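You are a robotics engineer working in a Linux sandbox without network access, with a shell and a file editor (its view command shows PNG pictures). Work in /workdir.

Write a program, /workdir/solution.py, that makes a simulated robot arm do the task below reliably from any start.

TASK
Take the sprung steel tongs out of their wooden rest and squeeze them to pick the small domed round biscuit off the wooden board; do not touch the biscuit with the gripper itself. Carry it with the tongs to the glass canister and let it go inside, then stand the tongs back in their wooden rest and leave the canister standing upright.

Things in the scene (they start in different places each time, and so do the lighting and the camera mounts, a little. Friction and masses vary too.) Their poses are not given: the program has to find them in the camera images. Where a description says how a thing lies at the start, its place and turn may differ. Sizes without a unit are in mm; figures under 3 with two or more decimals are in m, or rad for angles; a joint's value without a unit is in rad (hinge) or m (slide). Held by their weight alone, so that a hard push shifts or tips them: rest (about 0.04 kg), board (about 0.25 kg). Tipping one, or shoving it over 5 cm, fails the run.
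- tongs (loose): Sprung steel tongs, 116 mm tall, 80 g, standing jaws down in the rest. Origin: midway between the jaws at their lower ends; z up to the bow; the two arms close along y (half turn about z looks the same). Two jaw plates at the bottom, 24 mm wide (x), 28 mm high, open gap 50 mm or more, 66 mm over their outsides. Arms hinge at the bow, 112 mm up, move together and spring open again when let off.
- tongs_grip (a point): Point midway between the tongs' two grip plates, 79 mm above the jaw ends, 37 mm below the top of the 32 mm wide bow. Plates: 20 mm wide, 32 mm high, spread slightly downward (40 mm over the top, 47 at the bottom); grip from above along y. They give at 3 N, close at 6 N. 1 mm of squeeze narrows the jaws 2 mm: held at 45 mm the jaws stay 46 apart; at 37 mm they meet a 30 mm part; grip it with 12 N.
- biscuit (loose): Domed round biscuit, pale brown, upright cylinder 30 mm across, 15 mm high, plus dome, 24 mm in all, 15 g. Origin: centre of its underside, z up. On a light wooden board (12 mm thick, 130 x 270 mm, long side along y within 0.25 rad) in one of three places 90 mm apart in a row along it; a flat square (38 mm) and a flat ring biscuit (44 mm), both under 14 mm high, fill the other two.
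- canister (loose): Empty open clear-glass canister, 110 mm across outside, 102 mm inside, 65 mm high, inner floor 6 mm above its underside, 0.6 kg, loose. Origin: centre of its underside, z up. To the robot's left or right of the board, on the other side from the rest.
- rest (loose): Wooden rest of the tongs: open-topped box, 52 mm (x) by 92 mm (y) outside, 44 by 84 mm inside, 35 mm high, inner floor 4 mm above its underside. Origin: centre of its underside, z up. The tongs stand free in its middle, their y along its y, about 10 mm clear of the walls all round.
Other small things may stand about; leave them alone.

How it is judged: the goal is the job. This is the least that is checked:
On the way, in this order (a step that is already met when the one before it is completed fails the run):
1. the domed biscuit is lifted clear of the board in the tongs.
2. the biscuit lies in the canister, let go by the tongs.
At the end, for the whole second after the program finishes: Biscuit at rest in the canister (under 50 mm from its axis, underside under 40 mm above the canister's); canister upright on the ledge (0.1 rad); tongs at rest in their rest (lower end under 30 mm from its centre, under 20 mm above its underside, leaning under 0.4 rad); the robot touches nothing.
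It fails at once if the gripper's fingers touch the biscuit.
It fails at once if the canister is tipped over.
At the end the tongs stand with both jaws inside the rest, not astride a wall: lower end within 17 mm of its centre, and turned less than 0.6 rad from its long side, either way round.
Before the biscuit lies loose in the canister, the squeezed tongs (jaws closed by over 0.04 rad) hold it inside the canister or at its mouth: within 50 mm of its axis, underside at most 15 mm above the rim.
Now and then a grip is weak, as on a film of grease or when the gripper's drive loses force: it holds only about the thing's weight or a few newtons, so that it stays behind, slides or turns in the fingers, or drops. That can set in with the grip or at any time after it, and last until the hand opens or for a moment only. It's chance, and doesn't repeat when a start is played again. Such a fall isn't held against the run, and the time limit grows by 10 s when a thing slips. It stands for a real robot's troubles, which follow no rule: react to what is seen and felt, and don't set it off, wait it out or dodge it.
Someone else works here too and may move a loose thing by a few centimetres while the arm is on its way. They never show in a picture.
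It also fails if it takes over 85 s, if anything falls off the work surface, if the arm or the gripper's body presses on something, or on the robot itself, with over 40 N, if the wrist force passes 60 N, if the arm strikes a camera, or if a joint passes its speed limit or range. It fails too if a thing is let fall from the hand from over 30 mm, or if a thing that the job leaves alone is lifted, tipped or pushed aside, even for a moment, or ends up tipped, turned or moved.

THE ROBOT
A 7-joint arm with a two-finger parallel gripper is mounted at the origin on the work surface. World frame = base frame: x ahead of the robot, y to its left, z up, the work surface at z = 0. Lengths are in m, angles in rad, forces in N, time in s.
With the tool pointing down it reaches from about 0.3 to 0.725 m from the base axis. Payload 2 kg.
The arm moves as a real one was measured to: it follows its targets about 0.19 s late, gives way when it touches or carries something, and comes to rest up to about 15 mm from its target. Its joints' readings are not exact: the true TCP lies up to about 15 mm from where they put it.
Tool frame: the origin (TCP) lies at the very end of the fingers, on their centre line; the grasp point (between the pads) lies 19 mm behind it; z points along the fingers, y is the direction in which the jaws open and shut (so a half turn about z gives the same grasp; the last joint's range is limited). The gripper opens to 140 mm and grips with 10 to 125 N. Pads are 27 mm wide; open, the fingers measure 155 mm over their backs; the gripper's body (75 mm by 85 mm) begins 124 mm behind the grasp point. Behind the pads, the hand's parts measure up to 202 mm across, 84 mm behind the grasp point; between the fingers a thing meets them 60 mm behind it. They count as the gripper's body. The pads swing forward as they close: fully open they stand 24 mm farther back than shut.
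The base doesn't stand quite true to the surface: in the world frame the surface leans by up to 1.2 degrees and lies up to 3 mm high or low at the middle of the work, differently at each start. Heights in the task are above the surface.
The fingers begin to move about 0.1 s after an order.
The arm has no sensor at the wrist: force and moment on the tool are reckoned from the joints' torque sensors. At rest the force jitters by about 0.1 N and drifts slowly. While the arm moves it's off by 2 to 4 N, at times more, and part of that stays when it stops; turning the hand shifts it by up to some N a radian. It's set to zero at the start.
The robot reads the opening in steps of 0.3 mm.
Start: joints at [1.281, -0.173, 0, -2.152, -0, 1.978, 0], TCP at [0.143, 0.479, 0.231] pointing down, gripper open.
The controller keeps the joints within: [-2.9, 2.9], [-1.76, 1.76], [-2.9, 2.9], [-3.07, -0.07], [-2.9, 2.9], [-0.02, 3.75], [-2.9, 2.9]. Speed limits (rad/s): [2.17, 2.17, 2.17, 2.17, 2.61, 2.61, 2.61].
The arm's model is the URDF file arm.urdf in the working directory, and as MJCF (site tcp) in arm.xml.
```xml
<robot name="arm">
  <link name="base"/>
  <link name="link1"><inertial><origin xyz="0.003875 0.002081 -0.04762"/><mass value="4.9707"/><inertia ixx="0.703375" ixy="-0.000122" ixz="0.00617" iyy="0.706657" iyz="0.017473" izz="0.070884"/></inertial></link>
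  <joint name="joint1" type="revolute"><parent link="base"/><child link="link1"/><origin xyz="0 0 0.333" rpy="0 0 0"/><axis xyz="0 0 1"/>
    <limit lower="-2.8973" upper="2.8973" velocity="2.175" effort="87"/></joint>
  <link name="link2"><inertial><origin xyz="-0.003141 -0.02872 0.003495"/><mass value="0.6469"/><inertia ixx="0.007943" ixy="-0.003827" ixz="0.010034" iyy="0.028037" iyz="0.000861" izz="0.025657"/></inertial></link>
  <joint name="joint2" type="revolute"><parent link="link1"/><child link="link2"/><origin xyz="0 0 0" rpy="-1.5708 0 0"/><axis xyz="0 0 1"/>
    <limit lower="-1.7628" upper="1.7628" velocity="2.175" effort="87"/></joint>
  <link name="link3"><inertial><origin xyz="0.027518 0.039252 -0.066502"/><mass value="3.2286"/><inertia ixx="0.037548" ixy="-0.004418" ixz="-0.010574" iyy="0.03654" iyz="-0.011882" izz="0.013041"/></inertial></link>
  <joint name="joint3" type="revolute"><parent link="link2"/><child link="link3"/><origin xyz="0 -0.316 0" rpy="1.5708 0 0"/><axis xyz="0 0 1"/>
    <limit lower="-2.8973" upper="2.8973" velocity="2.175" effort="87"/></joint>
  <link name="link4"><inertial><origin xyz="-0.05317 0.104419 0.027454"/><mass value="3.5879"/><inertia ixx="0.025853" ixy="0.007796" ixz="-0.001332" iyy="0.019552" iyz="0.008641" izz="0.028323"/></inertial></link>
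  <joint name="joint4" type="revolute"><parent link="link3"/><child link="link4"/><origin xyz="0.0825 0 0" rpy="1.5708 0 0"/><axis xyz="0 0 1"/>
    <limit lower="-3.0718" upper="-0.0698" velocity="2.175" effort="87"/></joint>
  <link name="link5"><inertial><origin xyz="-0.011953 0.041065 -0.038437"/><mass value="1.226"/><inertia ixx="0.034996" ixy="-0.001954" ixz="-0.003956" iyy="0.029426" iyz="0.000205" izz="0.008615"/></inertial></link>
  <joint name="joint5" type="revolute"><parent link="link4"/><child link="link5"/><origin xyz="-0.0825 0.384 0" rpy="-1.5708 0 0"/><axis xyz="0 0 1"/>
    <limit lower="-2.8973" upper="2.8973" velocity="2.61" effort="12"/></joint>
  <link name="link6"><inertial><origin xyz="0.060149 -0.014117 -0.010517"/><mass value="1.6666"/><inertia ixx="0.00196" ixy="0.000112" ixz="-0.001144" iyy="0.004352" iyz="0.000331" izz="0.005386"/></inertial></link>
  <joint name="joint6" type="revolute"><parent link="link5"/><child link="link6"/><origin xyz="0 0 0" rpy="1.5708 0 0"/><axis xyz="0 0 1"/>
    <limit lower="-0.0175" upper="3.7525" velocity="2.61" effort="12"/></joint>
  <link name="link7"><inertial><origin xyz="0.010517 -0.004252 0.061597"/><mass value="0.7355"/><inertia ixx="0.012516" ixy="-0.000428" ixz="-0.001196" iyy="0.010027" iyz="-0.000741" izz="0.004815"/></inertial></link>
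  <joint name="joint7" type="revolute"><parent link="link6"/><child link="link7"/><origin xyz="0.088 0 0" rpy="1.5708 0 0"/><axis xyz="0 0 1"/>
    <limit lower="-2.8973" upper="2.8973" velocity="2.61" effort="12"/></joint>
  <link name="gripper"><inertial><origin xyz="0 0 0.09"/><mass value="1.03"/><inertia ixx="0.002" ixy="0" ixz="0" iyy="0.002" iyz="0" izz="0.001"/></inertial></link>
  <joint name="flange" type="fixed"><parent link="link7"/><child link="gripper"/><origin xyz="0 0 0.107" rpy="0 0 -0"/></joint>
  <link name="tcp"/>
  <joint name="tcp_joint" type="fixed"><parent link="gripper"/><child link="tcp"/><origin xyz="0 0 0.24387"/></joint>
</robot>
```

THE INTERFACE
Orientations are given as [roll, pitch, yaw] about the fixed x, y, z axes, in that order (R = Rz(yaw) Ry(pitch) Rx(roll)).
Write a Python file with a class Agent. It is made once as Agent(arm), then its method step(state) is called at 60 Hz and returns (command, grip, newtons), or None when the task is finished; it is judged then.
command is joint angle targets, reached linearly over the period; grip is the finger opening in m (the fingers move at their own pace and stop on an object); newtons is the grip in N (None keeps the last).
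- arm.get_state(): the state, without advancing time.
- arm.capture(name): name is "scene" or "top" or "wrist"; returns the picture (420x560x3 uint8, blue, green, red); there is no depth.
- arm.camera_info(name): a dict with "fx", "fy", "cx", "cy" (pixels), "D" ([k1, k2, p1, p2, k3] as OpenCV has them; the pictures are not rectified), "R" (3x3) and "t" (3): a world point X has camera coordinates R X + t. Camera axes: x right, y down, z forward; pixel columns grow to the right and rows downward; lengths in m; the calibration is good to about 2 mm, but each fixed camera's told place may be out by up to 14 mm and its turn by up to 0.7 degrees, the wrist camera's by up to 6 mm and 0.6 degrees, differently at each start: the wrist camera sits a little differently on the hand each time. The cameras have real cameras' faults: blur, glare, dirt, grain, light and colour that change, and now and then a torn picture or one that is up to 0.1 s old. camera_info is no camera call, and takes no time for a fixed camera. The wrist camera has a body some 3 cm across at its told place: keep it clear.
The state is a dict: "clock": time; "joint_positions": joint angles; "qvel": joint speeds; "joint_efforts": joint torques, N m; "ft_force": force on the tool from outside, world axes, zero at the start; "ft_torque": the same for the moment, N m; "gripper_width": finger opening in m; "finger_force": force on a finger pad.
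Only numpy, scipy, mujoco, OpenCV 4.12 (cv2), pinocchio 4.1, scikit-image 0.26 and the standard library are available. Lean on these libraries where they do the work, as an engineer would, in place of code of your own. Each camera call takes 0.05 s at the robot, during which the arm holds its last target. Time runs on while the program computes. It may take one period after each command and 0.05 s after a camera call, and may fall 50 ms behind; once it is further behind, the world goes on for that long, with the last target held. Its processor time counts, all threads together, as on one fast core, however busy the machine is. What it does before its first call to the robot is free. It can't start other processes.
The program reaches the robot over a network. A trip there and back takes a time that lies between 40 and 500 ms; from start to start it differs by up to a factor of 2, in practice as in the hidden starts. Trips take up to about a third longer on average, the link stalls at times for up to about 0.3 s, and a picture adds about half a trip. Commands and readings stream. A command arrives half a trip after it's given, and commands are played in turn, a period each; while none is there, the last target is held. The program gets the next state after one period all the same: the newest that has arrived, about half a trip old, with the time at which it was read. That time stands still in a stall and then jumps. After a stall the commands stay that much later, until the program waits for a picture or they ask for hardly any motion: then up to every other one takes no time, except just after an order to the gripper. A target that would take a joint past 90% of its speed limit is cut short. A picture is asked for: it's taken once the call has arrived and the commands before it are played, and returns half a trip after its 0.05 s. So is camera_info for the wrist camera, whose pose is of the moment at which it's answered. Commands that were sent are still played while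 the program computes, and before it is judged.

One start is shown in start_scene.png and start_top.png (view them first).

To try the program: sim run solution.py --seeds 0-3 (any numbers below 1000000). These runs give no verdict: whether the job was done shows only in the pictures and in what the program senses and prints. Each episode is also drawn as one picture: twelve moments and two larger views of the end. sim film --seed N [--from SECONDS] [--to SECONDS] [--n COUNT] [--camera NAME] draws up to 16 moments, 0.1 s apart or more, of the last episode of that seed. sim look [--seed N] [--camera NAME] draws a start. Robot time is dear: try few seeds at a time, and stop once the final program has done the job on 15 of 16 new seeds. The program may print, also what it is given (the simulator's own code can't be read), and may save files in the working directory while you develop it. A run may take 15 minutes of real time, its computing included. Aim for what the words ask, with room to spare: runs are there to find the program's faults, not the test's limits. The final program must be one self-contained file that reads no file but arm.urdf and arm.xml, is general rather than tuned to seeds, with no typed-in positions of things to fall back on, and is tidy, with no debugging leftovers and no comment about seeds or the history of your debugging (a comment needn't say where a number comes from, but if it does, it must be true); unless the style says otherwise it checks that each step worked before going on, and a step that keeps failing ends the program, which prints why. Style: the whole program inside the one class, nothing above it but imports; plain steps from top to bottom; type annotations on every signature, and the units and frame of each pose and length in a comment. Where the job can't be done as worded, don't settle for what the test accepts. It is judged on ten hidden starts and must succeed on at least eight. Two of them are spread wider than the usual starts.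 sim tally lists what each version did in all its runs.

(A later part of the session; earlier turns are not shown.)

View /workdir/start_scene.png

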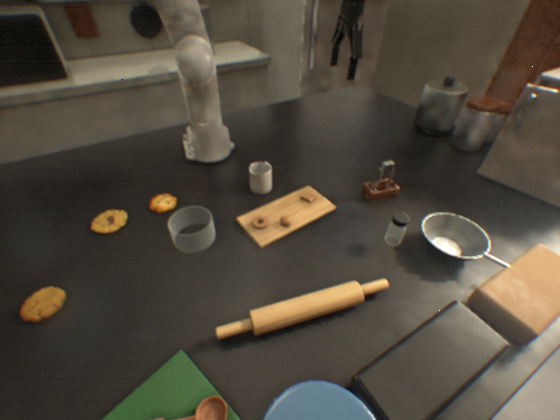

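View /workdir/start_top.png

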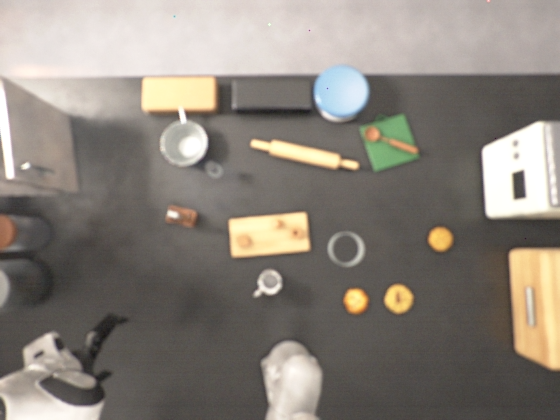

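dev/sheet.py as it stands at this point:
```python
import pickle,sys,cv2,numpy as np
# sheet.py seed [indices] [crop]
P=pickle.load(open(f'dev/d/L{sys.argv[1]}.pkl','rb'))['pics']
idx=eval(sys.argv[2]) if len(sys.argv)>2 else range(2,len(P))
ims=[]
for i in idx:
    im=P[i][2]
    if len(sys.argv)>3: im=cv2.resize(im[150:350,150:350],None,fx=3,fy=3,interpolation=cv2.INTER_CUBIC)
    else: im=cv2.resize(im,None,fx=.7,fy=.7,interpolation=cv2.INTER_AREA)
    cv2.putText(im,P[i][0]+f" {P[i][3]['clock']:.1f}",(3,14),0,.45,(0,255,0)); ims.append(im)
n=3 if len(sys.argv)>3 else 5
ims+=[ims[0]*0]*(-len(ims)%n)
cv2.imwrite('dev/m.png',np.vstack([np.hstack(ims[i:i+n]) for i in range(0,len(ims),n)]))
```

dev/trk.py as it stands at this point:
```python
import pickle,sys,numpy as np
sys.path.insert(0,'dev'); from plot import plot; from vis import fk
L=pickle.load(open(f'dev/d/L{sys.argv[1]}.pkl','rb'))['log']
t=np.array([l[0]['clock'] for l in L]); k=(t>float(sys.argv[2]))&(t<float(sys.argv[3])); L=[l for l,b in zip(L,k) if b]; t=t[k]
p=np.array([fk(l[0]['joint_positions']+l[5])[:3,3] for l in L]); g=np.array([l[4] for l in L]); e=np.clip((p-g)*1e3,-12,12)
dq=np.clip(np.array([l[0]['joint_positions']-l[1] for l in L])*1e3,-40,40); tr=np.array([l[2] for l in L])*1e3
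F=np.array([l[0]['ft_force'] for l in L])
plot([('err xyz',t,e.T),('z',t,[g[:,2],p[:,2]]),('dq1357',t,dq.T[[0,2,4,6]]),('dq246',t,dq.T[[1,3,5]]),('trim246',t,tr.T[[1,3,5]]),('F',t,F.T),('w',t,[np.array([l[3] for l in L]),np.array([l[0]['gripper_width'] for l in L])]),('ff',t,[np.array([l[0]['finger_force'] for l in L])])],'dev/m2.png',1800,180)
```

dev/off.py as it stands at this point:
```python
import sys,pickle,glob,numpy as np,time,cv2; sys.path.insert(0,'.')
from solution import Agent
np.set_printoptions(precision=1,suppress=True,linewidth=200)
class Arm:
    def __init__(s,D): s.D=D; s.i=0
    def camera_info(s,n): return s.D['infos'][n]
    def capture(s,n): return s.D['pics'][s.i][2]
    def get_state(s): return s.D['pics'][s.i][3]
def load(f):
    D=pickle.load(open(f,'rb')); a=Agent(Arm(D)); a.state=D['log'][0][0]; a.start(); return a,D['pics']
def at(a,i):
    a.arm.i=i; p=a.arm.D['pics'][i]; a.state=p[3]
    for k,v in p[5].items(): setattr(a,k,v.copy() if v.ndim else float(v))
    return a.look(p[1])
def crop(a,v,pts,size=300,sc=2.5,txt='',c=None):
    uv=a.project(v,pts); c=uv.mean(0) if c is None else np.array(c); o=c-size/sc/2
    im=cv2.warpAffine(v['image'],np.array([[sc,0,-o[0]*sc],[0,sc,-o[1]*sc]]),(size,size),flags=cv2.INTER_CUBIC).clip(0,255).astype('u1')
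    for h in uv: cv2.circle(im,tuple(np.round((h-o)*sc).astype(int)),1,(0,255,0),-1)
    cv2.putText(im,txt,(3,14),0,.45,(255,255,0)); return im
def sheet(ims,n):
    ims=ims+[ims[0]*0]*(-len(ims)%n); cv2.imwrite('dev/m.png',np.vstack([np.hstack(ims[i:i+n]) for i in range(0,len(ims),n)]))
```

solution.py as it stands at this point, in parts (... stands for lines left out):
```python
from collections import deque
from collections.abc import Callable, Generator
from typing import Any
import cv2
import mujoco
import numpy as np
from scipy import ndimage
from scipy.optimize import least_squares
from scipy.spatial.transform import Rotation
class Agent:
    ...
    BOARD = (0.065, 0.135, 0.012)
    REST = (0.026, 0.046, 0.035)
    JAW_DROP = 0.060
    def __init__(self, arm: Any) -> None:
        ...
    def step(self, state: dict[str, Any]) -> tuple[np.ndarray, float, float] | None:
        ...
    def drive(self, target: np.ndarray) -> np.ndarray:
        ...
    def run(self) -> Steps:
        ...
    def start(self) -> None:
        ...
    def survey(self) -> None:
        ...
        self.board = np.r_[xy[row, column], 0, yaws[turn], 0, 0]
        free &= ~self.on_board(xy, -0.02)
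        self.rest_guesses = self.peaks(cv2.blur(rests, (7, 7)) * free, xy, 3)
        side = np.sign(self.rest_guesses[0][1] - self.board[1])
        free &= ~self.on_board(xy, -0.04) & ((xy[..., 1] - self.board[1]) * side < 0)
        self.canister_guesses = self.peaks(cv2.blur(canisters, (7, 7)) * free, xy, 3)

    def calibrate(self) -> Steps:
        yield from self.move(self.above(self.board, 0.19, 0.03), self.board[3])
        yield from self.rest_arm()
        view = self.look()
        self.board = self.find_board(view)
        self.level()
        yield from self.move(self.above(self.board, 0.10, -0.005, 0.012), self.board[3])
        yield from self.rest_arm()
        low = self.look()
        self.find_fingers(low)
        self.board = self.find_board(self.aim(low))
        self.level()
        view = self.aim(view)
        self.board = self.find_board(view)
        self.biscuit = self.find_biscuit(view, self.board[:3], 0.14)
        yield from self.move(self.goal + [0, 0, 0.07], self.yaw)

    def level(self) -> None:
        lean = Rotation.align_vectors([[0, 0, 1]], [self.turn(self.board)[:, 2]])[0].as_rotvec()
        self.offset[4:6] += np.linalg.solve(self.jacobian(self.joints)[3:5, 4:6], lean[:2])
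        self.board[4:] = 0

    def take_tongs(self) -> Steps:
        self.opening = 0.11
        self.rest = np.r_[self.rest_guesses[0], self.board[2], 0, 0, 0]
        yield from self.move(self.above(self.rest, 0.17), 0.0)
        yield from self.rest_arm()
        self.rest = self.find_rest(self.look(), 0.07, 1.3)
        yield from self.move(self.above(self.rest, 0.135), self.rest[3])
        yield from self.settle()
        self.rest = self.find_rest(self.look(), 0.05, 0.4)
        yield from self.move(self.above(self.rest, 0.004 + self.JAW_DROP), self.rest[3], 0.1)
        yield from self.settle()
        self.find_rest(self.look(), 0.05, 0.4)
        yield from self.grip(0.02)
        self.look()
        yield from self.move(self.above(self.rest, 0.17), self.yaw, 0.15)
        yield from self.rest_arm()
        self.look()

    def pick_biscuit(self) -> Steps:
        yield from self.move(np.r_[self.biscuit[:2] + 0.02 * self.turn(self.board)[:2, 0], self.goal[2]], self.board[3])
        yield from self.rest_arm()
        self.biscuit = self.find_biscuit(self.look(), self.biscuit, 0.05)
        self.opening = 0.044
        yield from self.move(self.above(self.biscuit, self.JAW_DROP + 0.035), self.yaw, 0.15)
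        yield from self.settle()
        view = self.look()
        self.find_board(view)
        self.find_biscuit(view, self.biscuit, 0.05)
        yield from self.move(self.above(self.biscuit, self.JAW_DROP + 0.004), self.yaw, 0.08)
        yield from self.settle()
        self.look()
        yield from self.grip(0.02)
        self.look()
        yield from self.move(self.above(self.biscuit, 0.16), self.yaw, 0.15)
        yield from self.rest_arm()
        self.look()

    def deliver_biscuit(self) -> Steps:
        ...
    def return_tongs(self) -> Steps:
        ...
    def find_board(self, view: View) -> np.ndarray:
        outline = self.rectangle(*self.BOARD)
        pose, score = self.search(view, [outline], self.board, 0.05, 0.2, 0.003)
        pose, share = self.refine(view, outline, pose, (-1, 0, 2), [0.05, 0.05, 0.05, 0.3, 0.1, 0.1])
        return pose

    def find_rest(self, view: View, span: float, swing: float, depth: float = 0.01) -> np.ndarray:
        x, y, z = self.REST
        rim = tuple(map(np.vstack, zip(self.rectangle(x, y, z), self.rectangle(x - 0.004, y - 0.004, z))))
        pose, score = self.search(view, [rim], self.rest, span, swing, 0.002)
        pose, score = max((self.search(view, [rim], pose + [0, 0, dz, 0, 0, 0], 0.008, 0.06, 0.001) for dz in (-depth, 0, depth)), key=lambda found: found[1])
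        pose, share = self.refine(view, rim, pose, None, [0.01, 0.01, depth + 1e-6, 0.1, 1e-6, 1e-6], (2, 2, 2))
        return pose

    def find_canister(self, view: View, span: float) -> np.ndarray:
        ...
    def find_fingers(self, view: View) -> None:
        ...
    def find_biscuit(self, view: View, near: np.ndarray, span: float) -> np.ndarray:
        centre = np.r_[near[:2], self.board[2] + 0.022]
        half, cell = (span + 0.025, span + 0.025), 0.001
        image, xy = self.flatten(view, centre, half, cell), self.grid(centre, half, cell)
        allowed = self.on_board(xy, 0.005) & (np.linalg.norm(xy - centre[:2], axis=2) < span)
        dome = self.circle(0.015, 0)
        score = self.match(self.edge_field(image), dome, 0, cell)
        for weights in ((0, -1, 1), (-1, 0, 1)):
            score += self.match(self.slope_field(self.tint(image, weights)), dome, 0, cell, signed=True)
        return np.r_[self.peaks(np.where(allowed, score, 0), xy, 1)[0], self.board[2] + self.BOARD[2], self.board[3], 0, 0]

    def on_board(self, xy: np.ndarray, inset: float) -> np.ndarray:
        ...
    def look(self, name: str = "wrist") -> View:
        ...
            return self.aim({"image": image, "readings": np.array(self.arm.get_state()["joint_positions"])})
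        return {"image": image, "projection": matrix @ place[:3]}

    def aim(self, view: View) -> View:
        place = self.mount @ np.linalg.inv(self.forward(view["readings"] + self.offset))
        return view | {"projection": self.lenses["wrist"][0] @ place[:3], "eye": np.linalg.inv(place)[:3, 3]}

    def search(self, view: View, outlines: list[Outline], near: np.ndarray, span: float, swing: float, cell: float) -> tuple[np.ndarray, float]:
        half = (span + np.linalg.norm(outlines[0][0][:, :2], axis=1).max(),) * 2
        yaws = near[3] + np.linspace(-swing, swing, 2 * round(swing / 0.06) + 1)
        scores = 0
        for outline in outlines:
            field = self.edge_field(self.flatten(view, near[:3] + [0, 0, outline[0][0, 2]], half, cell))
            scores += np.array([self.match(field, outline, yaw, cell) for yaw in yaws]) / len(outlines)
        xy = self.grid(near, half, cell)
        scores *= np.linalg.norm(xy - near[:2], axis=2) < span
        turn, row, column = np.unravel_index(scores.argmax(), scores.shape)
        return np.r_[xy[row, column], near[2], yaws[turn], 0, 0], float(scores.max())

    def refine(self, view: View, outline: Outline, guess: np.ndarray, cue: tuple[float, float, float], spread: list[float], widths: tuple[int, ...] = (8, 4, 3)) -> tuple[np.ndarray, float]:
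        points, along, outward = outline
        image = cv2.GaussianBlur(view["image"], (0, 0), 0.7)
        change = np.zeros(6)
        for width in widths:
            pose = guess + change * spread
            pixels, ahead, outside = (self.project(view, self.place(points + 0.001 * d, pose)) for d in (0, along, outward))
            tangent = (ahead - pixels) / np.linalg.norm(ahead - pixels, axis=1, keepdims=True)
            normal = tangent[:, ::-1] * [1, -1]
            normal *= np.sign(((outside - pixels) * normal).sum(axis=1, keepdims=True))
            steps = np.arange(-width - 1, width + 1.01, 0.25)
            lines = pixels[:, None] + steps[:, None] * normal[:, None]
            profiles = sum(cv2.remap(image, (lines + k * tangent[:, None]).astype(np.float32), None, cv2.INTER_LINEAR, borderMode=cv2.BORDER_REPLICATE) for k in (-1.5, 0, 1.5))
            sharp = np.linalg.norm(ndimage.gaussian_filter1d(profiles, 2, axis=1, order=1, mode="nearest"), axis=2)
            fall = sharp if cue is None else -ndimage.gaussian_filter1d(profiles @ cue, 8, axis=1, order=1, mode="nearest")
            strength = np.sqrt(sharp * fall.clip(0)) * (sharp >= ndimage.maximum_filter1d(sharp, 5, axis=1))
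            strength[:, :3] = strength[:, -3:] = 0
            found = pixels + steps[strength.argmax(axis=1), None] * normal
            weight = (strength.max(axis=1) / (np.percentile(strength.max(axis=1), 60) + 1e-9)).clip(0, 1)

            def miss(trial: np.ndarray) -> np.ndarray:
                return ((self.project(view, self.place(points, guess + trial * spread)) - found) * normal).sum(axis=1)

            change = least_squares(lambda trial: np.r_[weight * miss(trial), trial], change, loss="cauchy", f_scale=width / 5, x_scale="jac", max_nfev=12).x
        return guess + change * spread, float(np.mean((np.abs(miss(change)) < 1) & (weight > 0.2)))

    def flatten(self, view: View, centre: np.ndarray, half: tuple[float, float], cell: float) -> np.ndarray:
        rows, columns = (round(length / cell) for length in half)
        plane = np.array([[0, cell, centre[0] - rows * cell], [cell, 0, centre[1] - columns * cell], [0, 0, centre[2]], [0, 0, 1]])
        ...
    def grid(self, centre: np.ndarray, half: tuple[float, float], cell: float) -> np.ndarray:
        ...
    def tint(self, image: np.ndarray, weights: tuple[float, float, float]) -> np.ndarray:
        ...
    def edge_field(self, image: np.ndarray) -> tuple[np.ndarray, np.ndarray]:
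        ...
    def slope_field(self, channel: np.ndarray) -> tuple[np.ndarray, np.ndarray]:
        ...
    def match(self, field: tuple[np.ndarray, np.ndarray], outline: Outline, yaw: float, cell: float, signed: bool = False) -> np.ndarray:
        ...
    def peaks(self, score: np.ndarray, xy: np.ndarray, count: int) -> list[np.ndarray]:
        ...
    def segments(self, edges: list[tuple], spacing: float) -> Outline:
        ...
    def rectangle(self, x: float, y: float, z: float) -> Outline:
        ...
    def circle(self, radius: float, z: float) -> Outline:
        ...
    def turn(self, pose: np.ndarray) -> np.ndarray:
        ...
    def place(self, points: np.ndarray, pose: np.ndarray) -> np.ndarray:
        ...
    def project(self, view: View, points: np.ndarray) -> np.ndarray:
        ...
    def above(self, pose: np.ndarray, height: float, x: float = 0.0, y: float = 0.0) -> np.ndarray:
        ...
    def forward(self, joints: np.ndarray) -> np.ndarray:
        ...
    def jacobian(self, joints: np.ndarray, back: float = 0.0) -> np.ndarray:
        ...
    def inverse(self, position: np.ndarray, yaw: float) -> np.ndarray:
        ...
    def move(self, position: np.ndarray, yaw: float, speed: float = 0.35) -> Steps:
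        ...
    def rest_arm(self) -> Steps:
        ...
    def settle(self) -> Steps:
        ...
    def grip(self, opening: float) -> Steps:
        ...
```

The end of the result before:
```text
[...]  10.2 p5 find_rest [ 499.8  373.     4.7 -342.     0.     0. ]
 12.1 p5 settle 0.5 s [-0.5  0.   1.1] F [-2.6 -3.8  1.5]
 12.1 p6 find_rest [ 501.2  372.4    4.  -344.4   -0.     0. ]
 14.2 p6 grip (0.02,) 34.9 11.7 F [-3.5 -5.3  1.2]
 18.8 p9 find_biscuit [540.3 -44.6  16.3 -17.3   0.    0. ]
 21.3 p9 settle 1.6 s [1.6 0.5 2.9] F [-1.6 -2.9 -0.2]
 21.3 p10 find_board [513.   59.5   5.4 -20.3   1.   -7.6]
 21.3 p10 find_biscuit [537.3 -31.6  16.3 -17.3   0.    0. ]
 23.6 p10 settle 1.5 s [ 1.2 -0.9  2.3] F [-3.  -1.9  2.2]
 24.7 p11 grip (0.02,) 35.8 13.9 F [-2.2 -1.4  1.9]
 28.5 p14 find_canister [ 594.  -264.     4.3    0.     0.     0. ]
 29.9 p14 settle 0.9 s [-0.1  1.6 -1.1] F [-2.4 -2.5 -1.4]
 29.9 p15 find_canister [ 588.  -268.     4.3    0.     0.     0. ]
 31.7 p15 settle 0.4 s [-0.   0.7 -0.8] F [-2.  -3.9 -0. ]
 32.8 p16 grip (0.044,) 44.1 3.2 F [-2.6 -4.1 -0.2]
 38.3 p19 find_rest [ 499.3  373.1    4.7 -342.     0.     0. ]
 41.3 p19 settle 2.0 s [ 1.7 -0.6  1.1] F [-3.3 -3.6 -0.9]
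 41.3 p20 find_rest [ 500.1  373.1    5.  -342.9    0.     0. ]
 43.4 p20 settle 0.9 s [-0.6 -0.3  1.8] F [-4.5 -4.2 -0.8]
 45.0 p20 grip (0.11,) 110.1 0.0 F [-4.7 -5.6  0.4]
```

```bash
cd /workdir; python dev/sheet.py 1 "range(2,12)"; cp dev/m.png dev/m2.png; python dev/sheet.py 11 "[6,7,8,9,10,11,13,15,21]" c
```

View /workdir/dev/m2.png

View /workdir/dev/m.png

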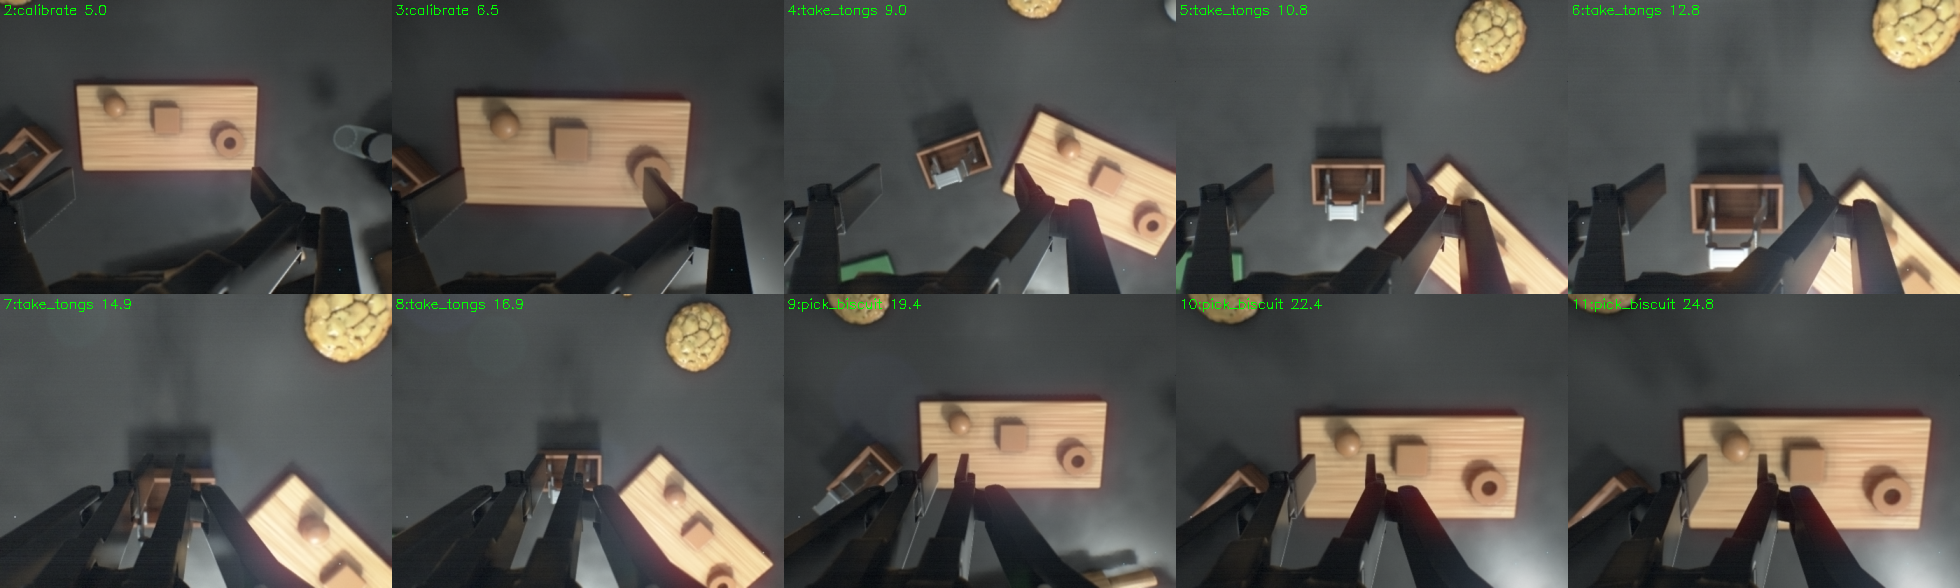

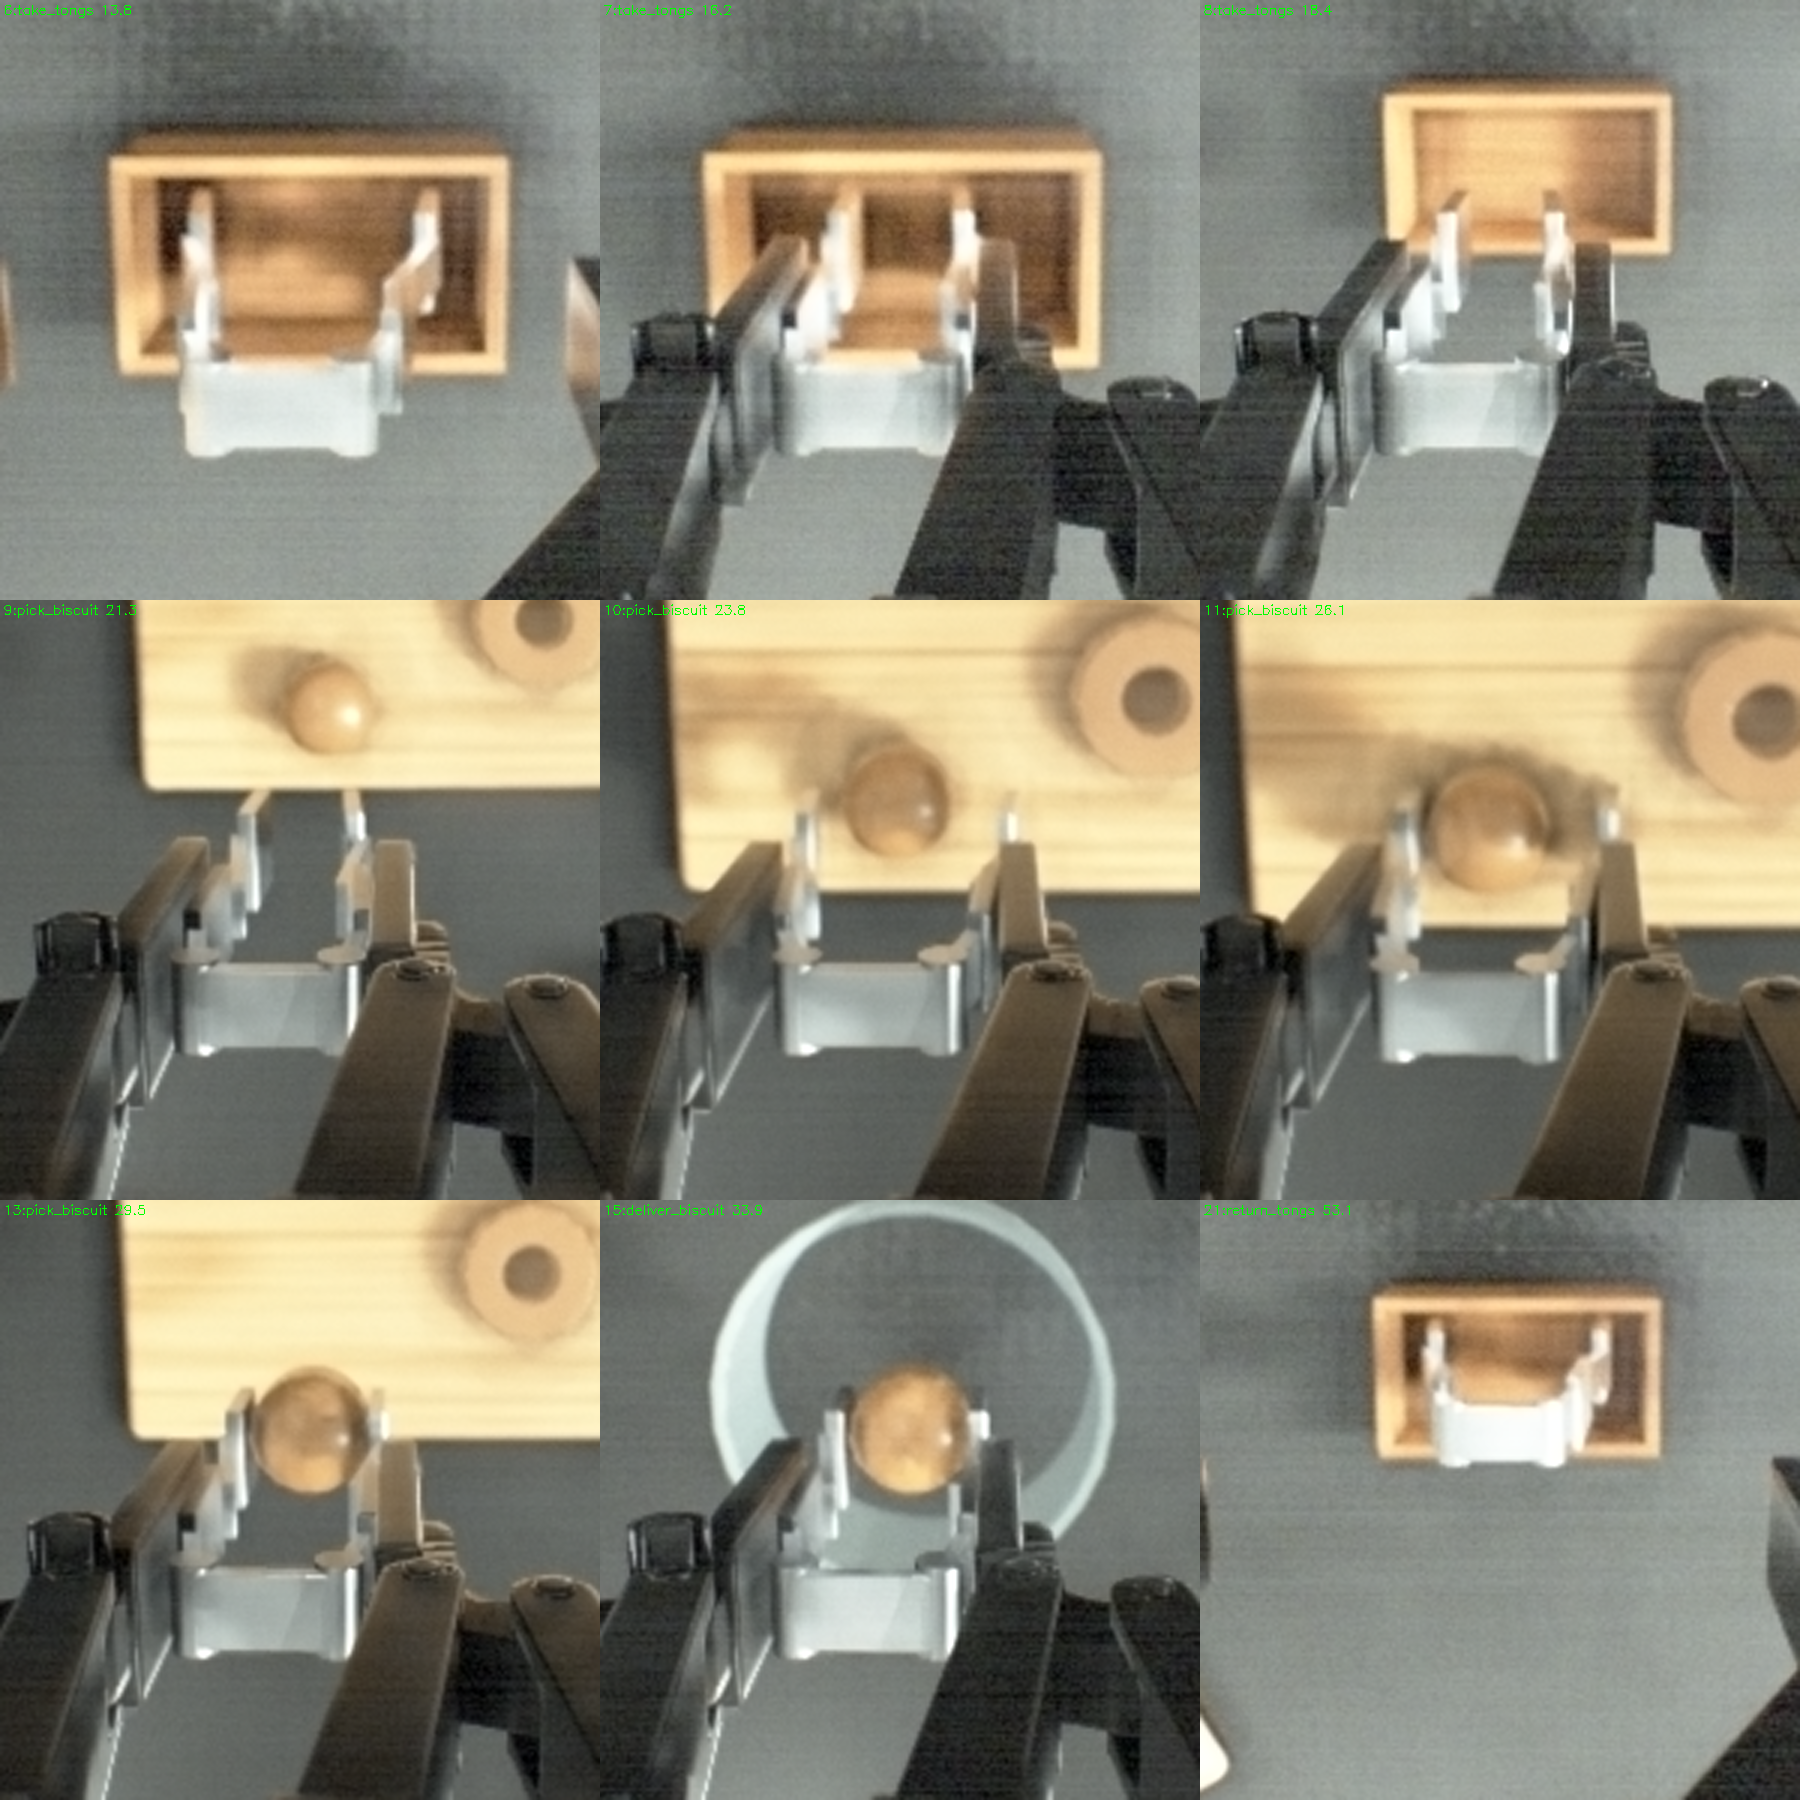

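```bash
cd /workdir; python dev/trk.py 11 11 29; cp dev/m2.png dev/m3.png; python dev/trk.py 23 10 27; python -c "
import cv2,numpy as np
k=np.r_[0:180,900:1080,1260:1440]
cv2.imwrite('dev/m2.png',np.vstack([cv2.imread('dev/m3.png')[k],cv2.imread('dev/m2.png')[k]]))"; grep -h -B2 find_fingers dev/d/L*.txt
```

View /workdir/dev/m2.png

```text
  6.2 p3 refine [-0.3  3.7 -3.5 -6.6 -0.   0. ] 0.66
  6.2 p3 refine [ 0.4  3.5 -1.7 -9.1 -0.   0. ] 0.45
  6.2 p3 find_fingers None
--
  6.4 p3 refine [ 3.9 -2.8 -0.2  7.   0.  -0. ] 0.54
  6.4 p3 refine [ 3.8 -2.8 -0.1  6.8  0.  -0. ] 0.55
  6.4 p3 find_fingers None
--
  5.5 p3 refine [ 0.2 -1.2 -7.8  8.7  0.   0. ] 0.49
  5.5 p3 refine [ 1.3 -2.2 -3.9  8.  -0.   0. ] 0.3
  5.5 p3 find_fingers None
--
  6.2 p3 refine [ 2.4  1.3 -4.2  0.9 -0.  -0. ] 0.5
  6.2 p3 refine [ 3.1  2.3 -2.1  1.  -0.  -0. ] 0.46
  6.2 p3 find_fingers None
```

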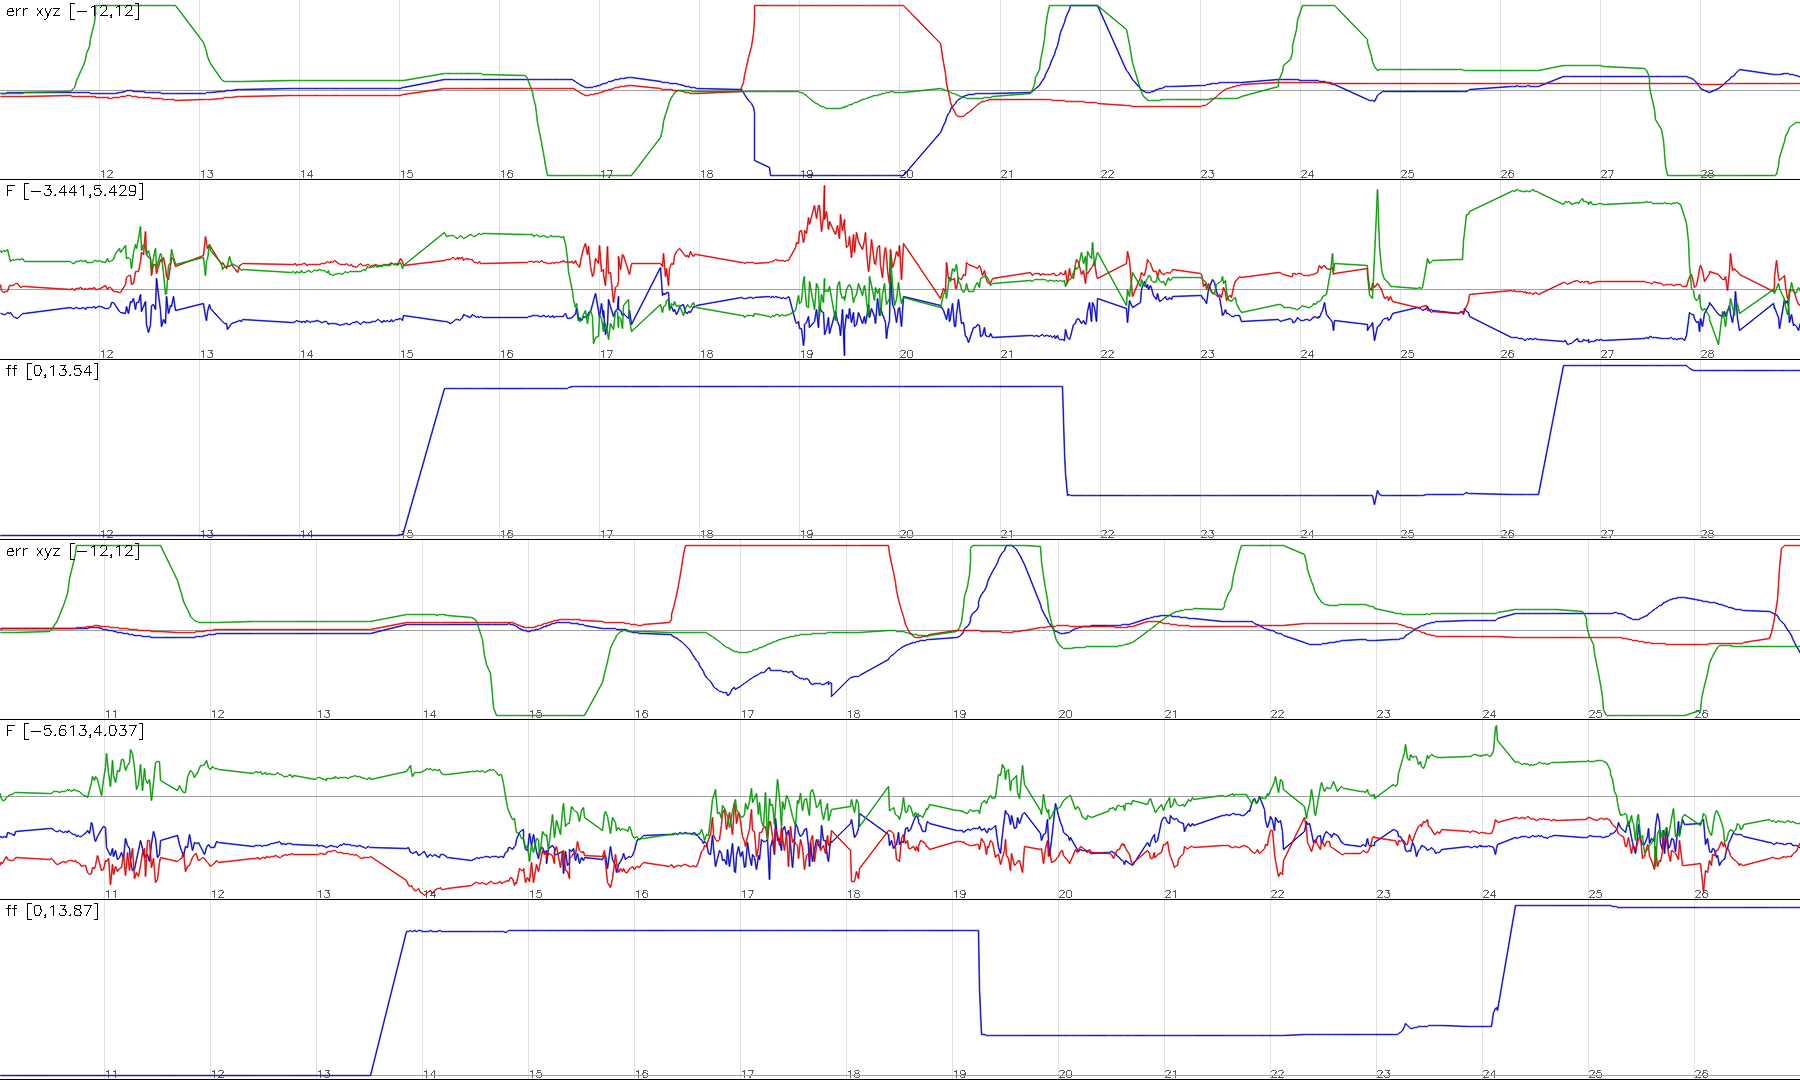

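```bash
cd /workdir; cat > dev/ed.py <<'E'
s=open('solution.py').read()
def rep(a,b):
    global s
    assert s.count(a)==1,(a,s.count(a)); s=s.replace(a,b)
def fn(name,new):
    global s
    i=s.index(f"    def {name}("); j=s.find("\n    def ",i+5); j=len(s) if j<0 else j+1
    s=s[:i]+(new.strip('\n')+'\n\n' if new else '')+s[j:]
def save(): open('solution.py','w').write(s.rstrip('\n')+'\n')
E
python - <<'E'
exec(open('dev/ed.py').read())
fn('calibrate','''
    def calibrate(self) -> Steps:
        yield from self.move(self.above(self.board, 0.21, 0.02), self.board[3])
        yield from self.rest_arm()
        high = self.look()
        self.board = self.find_board(high)
        yield from self.move(self.above(self.board, 0.10, -0.005, 0.012), self.board[3])
        yield from self.rest_arm()
        low = self.look()
        self.find_fingers(low)
        high, low = self.aim(high), self.aim(low)
        drift = (self.find_board(high) - self.find_board(low))[:2] / (high["eye"][2] - low["eye"][2])
        self.offset[4:6] = np.linalg.solve(self.jacobian(self.joints)[3:5, 4:6], [-drift[1], drift[0]])
        self.board = self.find_board(self.aim(low))
        self.biscuit = self.find_biscuit(self.aim(high), self.board[:3], 0.14)
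        yield from self.move(self.goal + [0, 0, 0.07], self.yaw)
''')
fn('level','')
rep("        outline = self.rectangle(*self.BOARD)\n        pose, score = self.search(view, [outline], self.board, 0.05,","        outline = self.rectangle(*self.BOARD[:2], 0.010)\n        pose, score = self.search(view, [outline], self.board, 0.05,")
rep("swing: float, cell: float) -> tuple[np.ndarray, float]:","swing: float, cell: float, wood: bool = False) -> tuple[np.ndarray, float]:")
rep("""            field = self.edge_field(self.flatten(view, near[:3] + [0, 0, outline[0][0, 2]], half, cell))
            scores += np.array([self.match(field, outline, yaw, cell) for yaw in yaws]) / len(outlines)
""","""            image = self.flatten(view, near[:3] + [0, 0, outline[0][0, 2]], half, cell)
            field = self.edge_field(image)
            scores += np.array([self.match(field, outline, yaw, cell) for yaw in yaws]) / len(outlines)
        if wood:
            field = self.slope_field(self.tint(image, (-1, 0, 1)))
            scores = (scores + [self.match(field, outlines[0], yaw, cell, signed=True) for yaw in yaws]) / 2
""")
rep("self.search(view, [rim], self.rest, span, swing, 0.002)","self.search(view, [self.rectangle(x, y, z)], self.rest, span, swing, 0.002, wood=True)")
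rep("self.board[2] + self.BOARD[2], self.board[3], 0, 0]","self.board[2] + self.BOARD[2], self.board[3], 0, 0]")
rep("self.JAW_DROP + 0.004), self.yaw, 0.08)","self.JAW_DROP + 0.006), self.yaw, 0.08)")
rep("""        self.find_board(view)
        self.find_biscuit(view, self.biscuit, 0.05)
""","""        self.board = self.find_board(view)
        self.biscuit = self.find_biscuit(view, self.biscuit, 0.006)
""")
rep("""        return np.r_[self.peaks(np.where(allowed, score, 0), xy, 1)[0], self.board[2] + self.BOARD[2], self.board[3], 0, 0]
""","""        spot = self.peaks(np.where(allowed, score, 0), xy, 1)[0]
        return np.r_[spot, self.board[2] + self.BOARD[2] - (spot - self.board[:2]) @ self.turn(self.board)[:2, 2], self.board[3], 0, 0]
""")
save()
E
python - <<'E'
import sys; sys.path.insert(0,'dev')
from off import *
for s in (1,11,23,26):
  a,P=load(f'dev/d/L{s}.pkl')
  for i in (4,5,6,8,len(P)-3,len(P)-2,len(P)-1):
    v=at(a,i); print(s,i,a.find_rest(v,.06,1.3 if i==4 else .4)*1e3)
E
```

```text
1 4 [ 526.3 -210.8    9.3  327.7    0.    -0. ]
1 5 [ 525.4 -213.1    8.8  331.3    0.    -0. ]
1 6 [ 521.4 -213.7    8.9  331.4    0.    -0. ]
1 8 [ 526.  -213.8   13.9  334.2   -0.    -0. ]
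1 19 [ 527.9 -212.9    6.1  336.6    0.    -0. ]
1 20 [ 517.7 -212.9  -22.9  517.7   -0.    -0. ]
1 21 [ 527.3 -213.1    8.9  333.9    0.    -0. ]
11 4 [ 431.2  377.8   -4.7 -404.1   -0.    -0. ]
11 5 [ 431.8  378.6   -3.6 -405.     0.    -0. ]
11 6 [ 433.   378.9   -4.6 -406.9    0.    -0. ]
11 8 [ 427.1  379.    12.4 -405.3    0.    -0. ]
11 19 [ 427.2  378.9   11.9 -406.9    0.     0. ]
11 20 [ 432.3  378.8   -3.8 -407.3    0.    -0. ]
11 21 [ 429.2  378.1   11.4 -404.7   -0.     0. ]
23 4 [ 499.4  373.6    4.8 -342.6    0.     0. ]
23 5 [ 499.8  373.     4.7 -342.     0.     0. ]
23 6 [ 501.2  372.4    4.  -344.4   -0.     0. ]
23 8 [ 499.1  373.3    5.5 -342.6   -0.     0. ]
23 19 [ 499.3  373.3    5.1 -342.2    0.     0. ]
23 20 [ 500.2  373.     4.7 -343.6   -0.     0. ]
23 21 [ 503.3  371.1    1.8 -343.7    0.    -0. ]
26 4 [557.8 323.1  -0.4 126.3   0.   -0. ]
26 5 [555.7 322.1  12.5 128.   -0.    0. ]
26 6 [557.6 321.4  -0.5 125.7   0.   -0. ]
26 8 [557.1 323.9   0.2 126.3   0.   -0. ]
26 20 [557.1 324.    0.3 125.6   0.   -0. ]
26 21 [559.6 318.7 -14.  125.7   0.    0. ]
26 22 [595.7 328.5 -36.8 161.4   0.   -0. ]
```

```bash
cd /workdir; cat > dev/t7.py <<'E'
import sys; sys.path.insert(0,'dev')
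from off import *
ims=[]
for s in sys.argv[1:]:
  a,P=load(f'dev/d/L{s}.pkl')
  for i,p in enumerate(P):
    if 'tongs' not in p[0] or (s=='1' and i>6) or (s=='26' and i==22): continue
    v=at(a,i); x,y,z=a.REST; a.rest[2]=a.board[2]+.002
    rim=tuple(map(np.vstack, zip(a.rectangle(x, y, z), a.rectangle(x - 0.004, y - 0.004, z))))
    p0,sc=a.search(v,[a.rectangle(x,y,z)],a.rest,.06,1.3 if i==4 else .3,.002,True)
    pts,al,out=a.rectangle(x,y,z); f=((v['eye']-a.place(pts,p0))*(out@a.turn(p0).T)).sum(1)>0; pts[f,2]=0
    p1,q1=a.refine(v,(pts,al,out),p0,(-1,0,1),[.02,.02,.01,.1,1e-6,1e-6],(5,3,2))
    p2,q2=a.refine(v,rim,p1,None,[.01,.01,.01,.1,1e-6,1e-6],(2,2))
    print(s,i,p0[:4]*1e3,round(sc,2),p1[:4]*1e3,round(q1,2),p2[:4]*1e3,round(q2,2)); ims.append(crop(a,v,a.place(rim[0],p2),300,1.8,f'{s} {i}'))
sheet(ims,7)
E
python dev/t7.py 1 11 23 26
```

```text
1 4 [ 528.  -212.     3.3  354.5] 0.71 [ 532.1 -210.9    3.2  328.1] 0.73 [ 530.4 -209.5    9.1  326.3] 0.73
1 5 [ 526.  -212.3    3.3  338.1] 0.85 [ 526.2 -212.7    9.2  331.5] 0.88 [ 525.4 -213.1    8.8  331.6] 0.93
1 6 [ 522.7 -214.4    3.3  335. ] 0.86 [ 522.5 -213.4    8.6  329.5] 0.93 [ 521.3 -213.7    8.9  331.1] 0.8
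11 4 [ 428.   380.    -4.3 -413.6] 0.77 [ 431.3  377.8   -4.2 -401.9] 0.69 [ 431.2  377.8   -4.7 -404. ] 0.73
11 5 [ 431.2  377.8   -4.3 -404.1] 0.77 [ 436.4  376.8   -3.4 -403.5] 0.73 [ 436.1  376.9   -4.  -401.9] 0.57
11 6 [ 431.8  378.6   -4.3 -405. ] 0.89 [ 433.3  378.9   -4.6 -404.4] 0.83 [ 433.   378.9   -4.6 -406.9] 0.8
11 7 [ 429.8  378.6   -4.3 -465. ] 0.71 [ 433.5  378.8   -4.1 -404.2] 0.69 [ 433.   378.6   -5.7 -409.7] 0.69
11 8 [ 431.8  378.6   -4.3 -405. ] 0.82 [ 431.9  378.4   -3.  -400.1] 0.8 [ 431.4  378.5   -2.7 -405.2] 0.8
11 19 [ 431.8  378.6   -4.3 -405. ] 0.8 [ 431.8  378.3   -3.1 -400.4] 0.88 [ 431.4  378.4   -3.2 -405.7] 0.81
11 20 [ 431.5  378.3   -4.3 -405.6] 0.76 [ 432.4  378.9   -3.5 -402. ] 0.84 [ 432.3  378.8   -3.7 -406.6] 0.72
11 21 [ 431.5  378.3   -4.3 -405.6] 0.85 [ 431.8  378.3   -3.7 -401.7] 0.83 [ 431.6  378.3   -3.9 -402.7] 0.74
23 4 [ 498.   374.     6.3 -354.5] 0.79 [ 499.3  373.6    5.2 -344.6] 0.76 [ 499.4  373.5    4.5 -342.6] 0.69
23 5 [ 497.4  373.6    6.3 -342.6] 0.78 [ 499.4  373.3    5.9 -343.5] 0.83 [ 499.8  373.     4.8 -341.7] 0.6
23 6 [ 499.8  373.     6.3 -342. ] 0.85 [ 500.8  372.7    4.7 -344.6] 0.89 [ 501.1  372.5    4.2 -344.8] 0.66
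23 7 [ 499.8  373.     6.3 -342. ] 0.77 [ 500.7  372.7    4.9 -345.8] 0.69 [ 501.   372.4    4.2 -346.2] 0.68
23 8 [ 497.8  373.     6.3 -342. ] 0.87 [ 498.6  373.7    7.  -343.8] 0.89 [ 499.1  373.3    5.2 -341.7] 0.7
23 19 [ 497.8  373.     6.3 -342. ] 0.88 [ 498.8  373.6    6.7 -343.5] 0.91 [ 499.2  373.3    5.4 -342.5] 0.69
23 20 [ 499.3  373.1    6.3 -342. ] 0.75 [ 499.7  373.3    5.7 -346.8] 0.81 [ 500.2  373.     4.8 -343.7] 0.65
23 21 [ 497.3  373.1    6.3 -342. ] 0.77 [ 498.6  373.6    6.3 -343.9] 0.85 [ 499.   373.3    4.9 -342.9] 0.68
26 4 [558.  324.   -0.7 118.2] 0.74 [562.9 323.8  -0.1 129.4] 0.7 [562.1 323.7  -0.6 126.5] 0.61
26 5 [556.8 323.8  -0.7 130. ] 0.78 [561.3 323.9  -0.3 131.7] 0.69 [561.6 323.8  -0.5 126.8] 0.6
26 6 [555.4 321.9  -0.7 133.4] 0.78 [557.6 321.5  -0.3 123. ] 0.8 [557.6 321.4  -0.5 125.8] 0.68
26 7 [555.4 321.9  -0.7 133.4] 0.71 [557.6 321.4  -0.8 125.6] 0.69 [557.5 321.3  -0.7 125.5] 0.62
26 8 [557.4 323.9  -0.7 133.4] 0.91 [561.6 324.6  -0.4 129. ] 0.68 [561.4 324.4   0.1 126.3] 0.66
26 20 [557.4 323.9  -0.7 133.4] 0.9 [563.5 326.5 -22.9 126.9] 0.88 [563.9 326.2 -24.  121.8] 0.76
26 21 [557.5 322.4  -0.7 127.1] 0.74 [562.1 322.8  -0.4 126.6] 0.66 [561.4 322.6  -0.3 122.2] 0.63
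```

```bash
cd /workdir; python - <<'E'
exec(open('dev/ed.py').read())
fn('find_rest','''
    def find_rest(self, view: View, span: float, swing: float, depth: float = 0.008) -> tuple[np.ndarray, float]:
        x, y, z = self.REST
        outer, (points, along, outward) = self.rectangle(x, y, z), self.rectangle(x - 0.004, y - 0.004, z)
        rim = tuple(map(np.vstack, zip(outer, (points, along, -outward))))
        pose, score = self.search(view, [outer], self.rest, span, swing, 0.002, (-1, 0, 1))
        pose = max((self.search(view, [rim], pose + [0, 0, dz, 0, 0, 0], 0.008, 0.06, 0.001, (-1, 0, 2)) for dz in {-depth, 0, depth}), key=lambda found: found[1])[0]
        return self.refine(view, rim, pose, (-1, 0, 2), [0.01, 0.01, depth + 1e-6, 0.1, 1e-6, 1e-6], (3, 2, 2))[0], score
''')
rep("cell: float, wood: bool = False)","cell: float, cue: tuple[float, float, float] | None = None)")
rep("""        if wood:
            field = self.slope_field(self.tint(image, (-1, 0, 1)))""","""        if cue:
            field = self.slope_field(self.tint(image, cue))""")
rep("fall = sharp if cue is None else -ndimage.gaussian_filter1d(profiles @ cue, 8,","fall = -ndimage.gaussian_filter1d(profiles @ cue, width + 1,")
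rep("""lambda trial: np.r_[weight * miss(trial), trial], change, loss="cauchy", f_scale=width / 5, x_scale="jac", max_nfev=12).x""","""lambda trial: np.r_[np.arctan(weight * miss(trial) * 3 / width) * width / 3, trial], change, x_scale="jac", max_nfev=12).x""")
s=s.replace("self.rest = self.find_rest","self.rest, _ = self.find_rest")
save()
E
cat > dev/t7.py <<'E'
import sys; sys.path.insert(0,'dev')
from off import *
ims=[]
for s in sys.argv[1:]:
  a,P=load(f'dev/d/L{s}.pkl')
  for i,p in enumerate(P):
    if 'tongs' not in p[0] or (s=='1' and i>6) or (s=='26' and i==22): continue
    v=at(a,i); a.rest[2]=a.board[2]+.002
    p2,q=a.find_rest(v,.06,1.3 if i==4 else .3)
    print(s,i,p2[:4]*1e3,round(q,2)); ims.append(crop(a,v,a.place(a.rectangle(*a.REST)[0],p2),300,1.8,f'{s} {i}'))
sheet(ims,7)
E
python dev/t7.py 1 11 23 26
```

```text
1 4 [ 526.3 -210.8    9.3  326.8] 0.71
1 5 [ 525.3 -213.1    8.9  331.1] 0.85
1 6 [ 521.3 -213.7    9.   331.4] 0.86
11 4 [ 431.3  377.8   -4.8 -403.6] 0.77
11 5 [ 431.9  378.5   -3.8 -405.5] 0.77
11 6 [ 433.   378.9   -4.5 -405.4] 0.89
11 7 [ 432.8  378.9   -4.4 -407. ] 0.71
11 8 [ 431.4  378.4   -3.1 -404.7] 0.82
11 19 [ 431.4  378.4   -3.3 -406.2] 0.8
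11 20 [ 432.3  378.8   -3.7 -406. ] 0.76
11 21 [ 431.6  378.2   -4.1 -402.5] 0.85
23 4 [ 499.5  373.5    4.2 -342.8] 0.79
23 5 [ 499.9  373.     4.6 -341.5] 0.78
23 6 [ 501.2  372.5    4.3 -344. ] 0.85
23 7 [ 501.1  372.4    4.  -344.7] 0.77
23 8 [ 499.1  373.3    5.  -342.1] 0.87
23 19 [ 499.2  373.2    5.  -342.2] 0.88
23 20 [ 500.1  373.     4.9 -344. ] 0.75
23 21 [ 499.   373.2    4.5 -343.1] 0.77
26 4 [557.9 323.1  -0.4 126.4] 0.74
26 5 [557.3 323.3  -0.5 126.9] 0.78
26 6 [557.6 321.4  -0.5 126.5] 0.78
26 7 [557.5 321.3  -0.7 124.3] 0.71
26 8 [557.2 323.9   0.2 125.8] 0.91
26 20 [557.  324.    0.7 124.7] 0.9
26 21 [557.3 322.1  -0.3 124.4] 0.74
```

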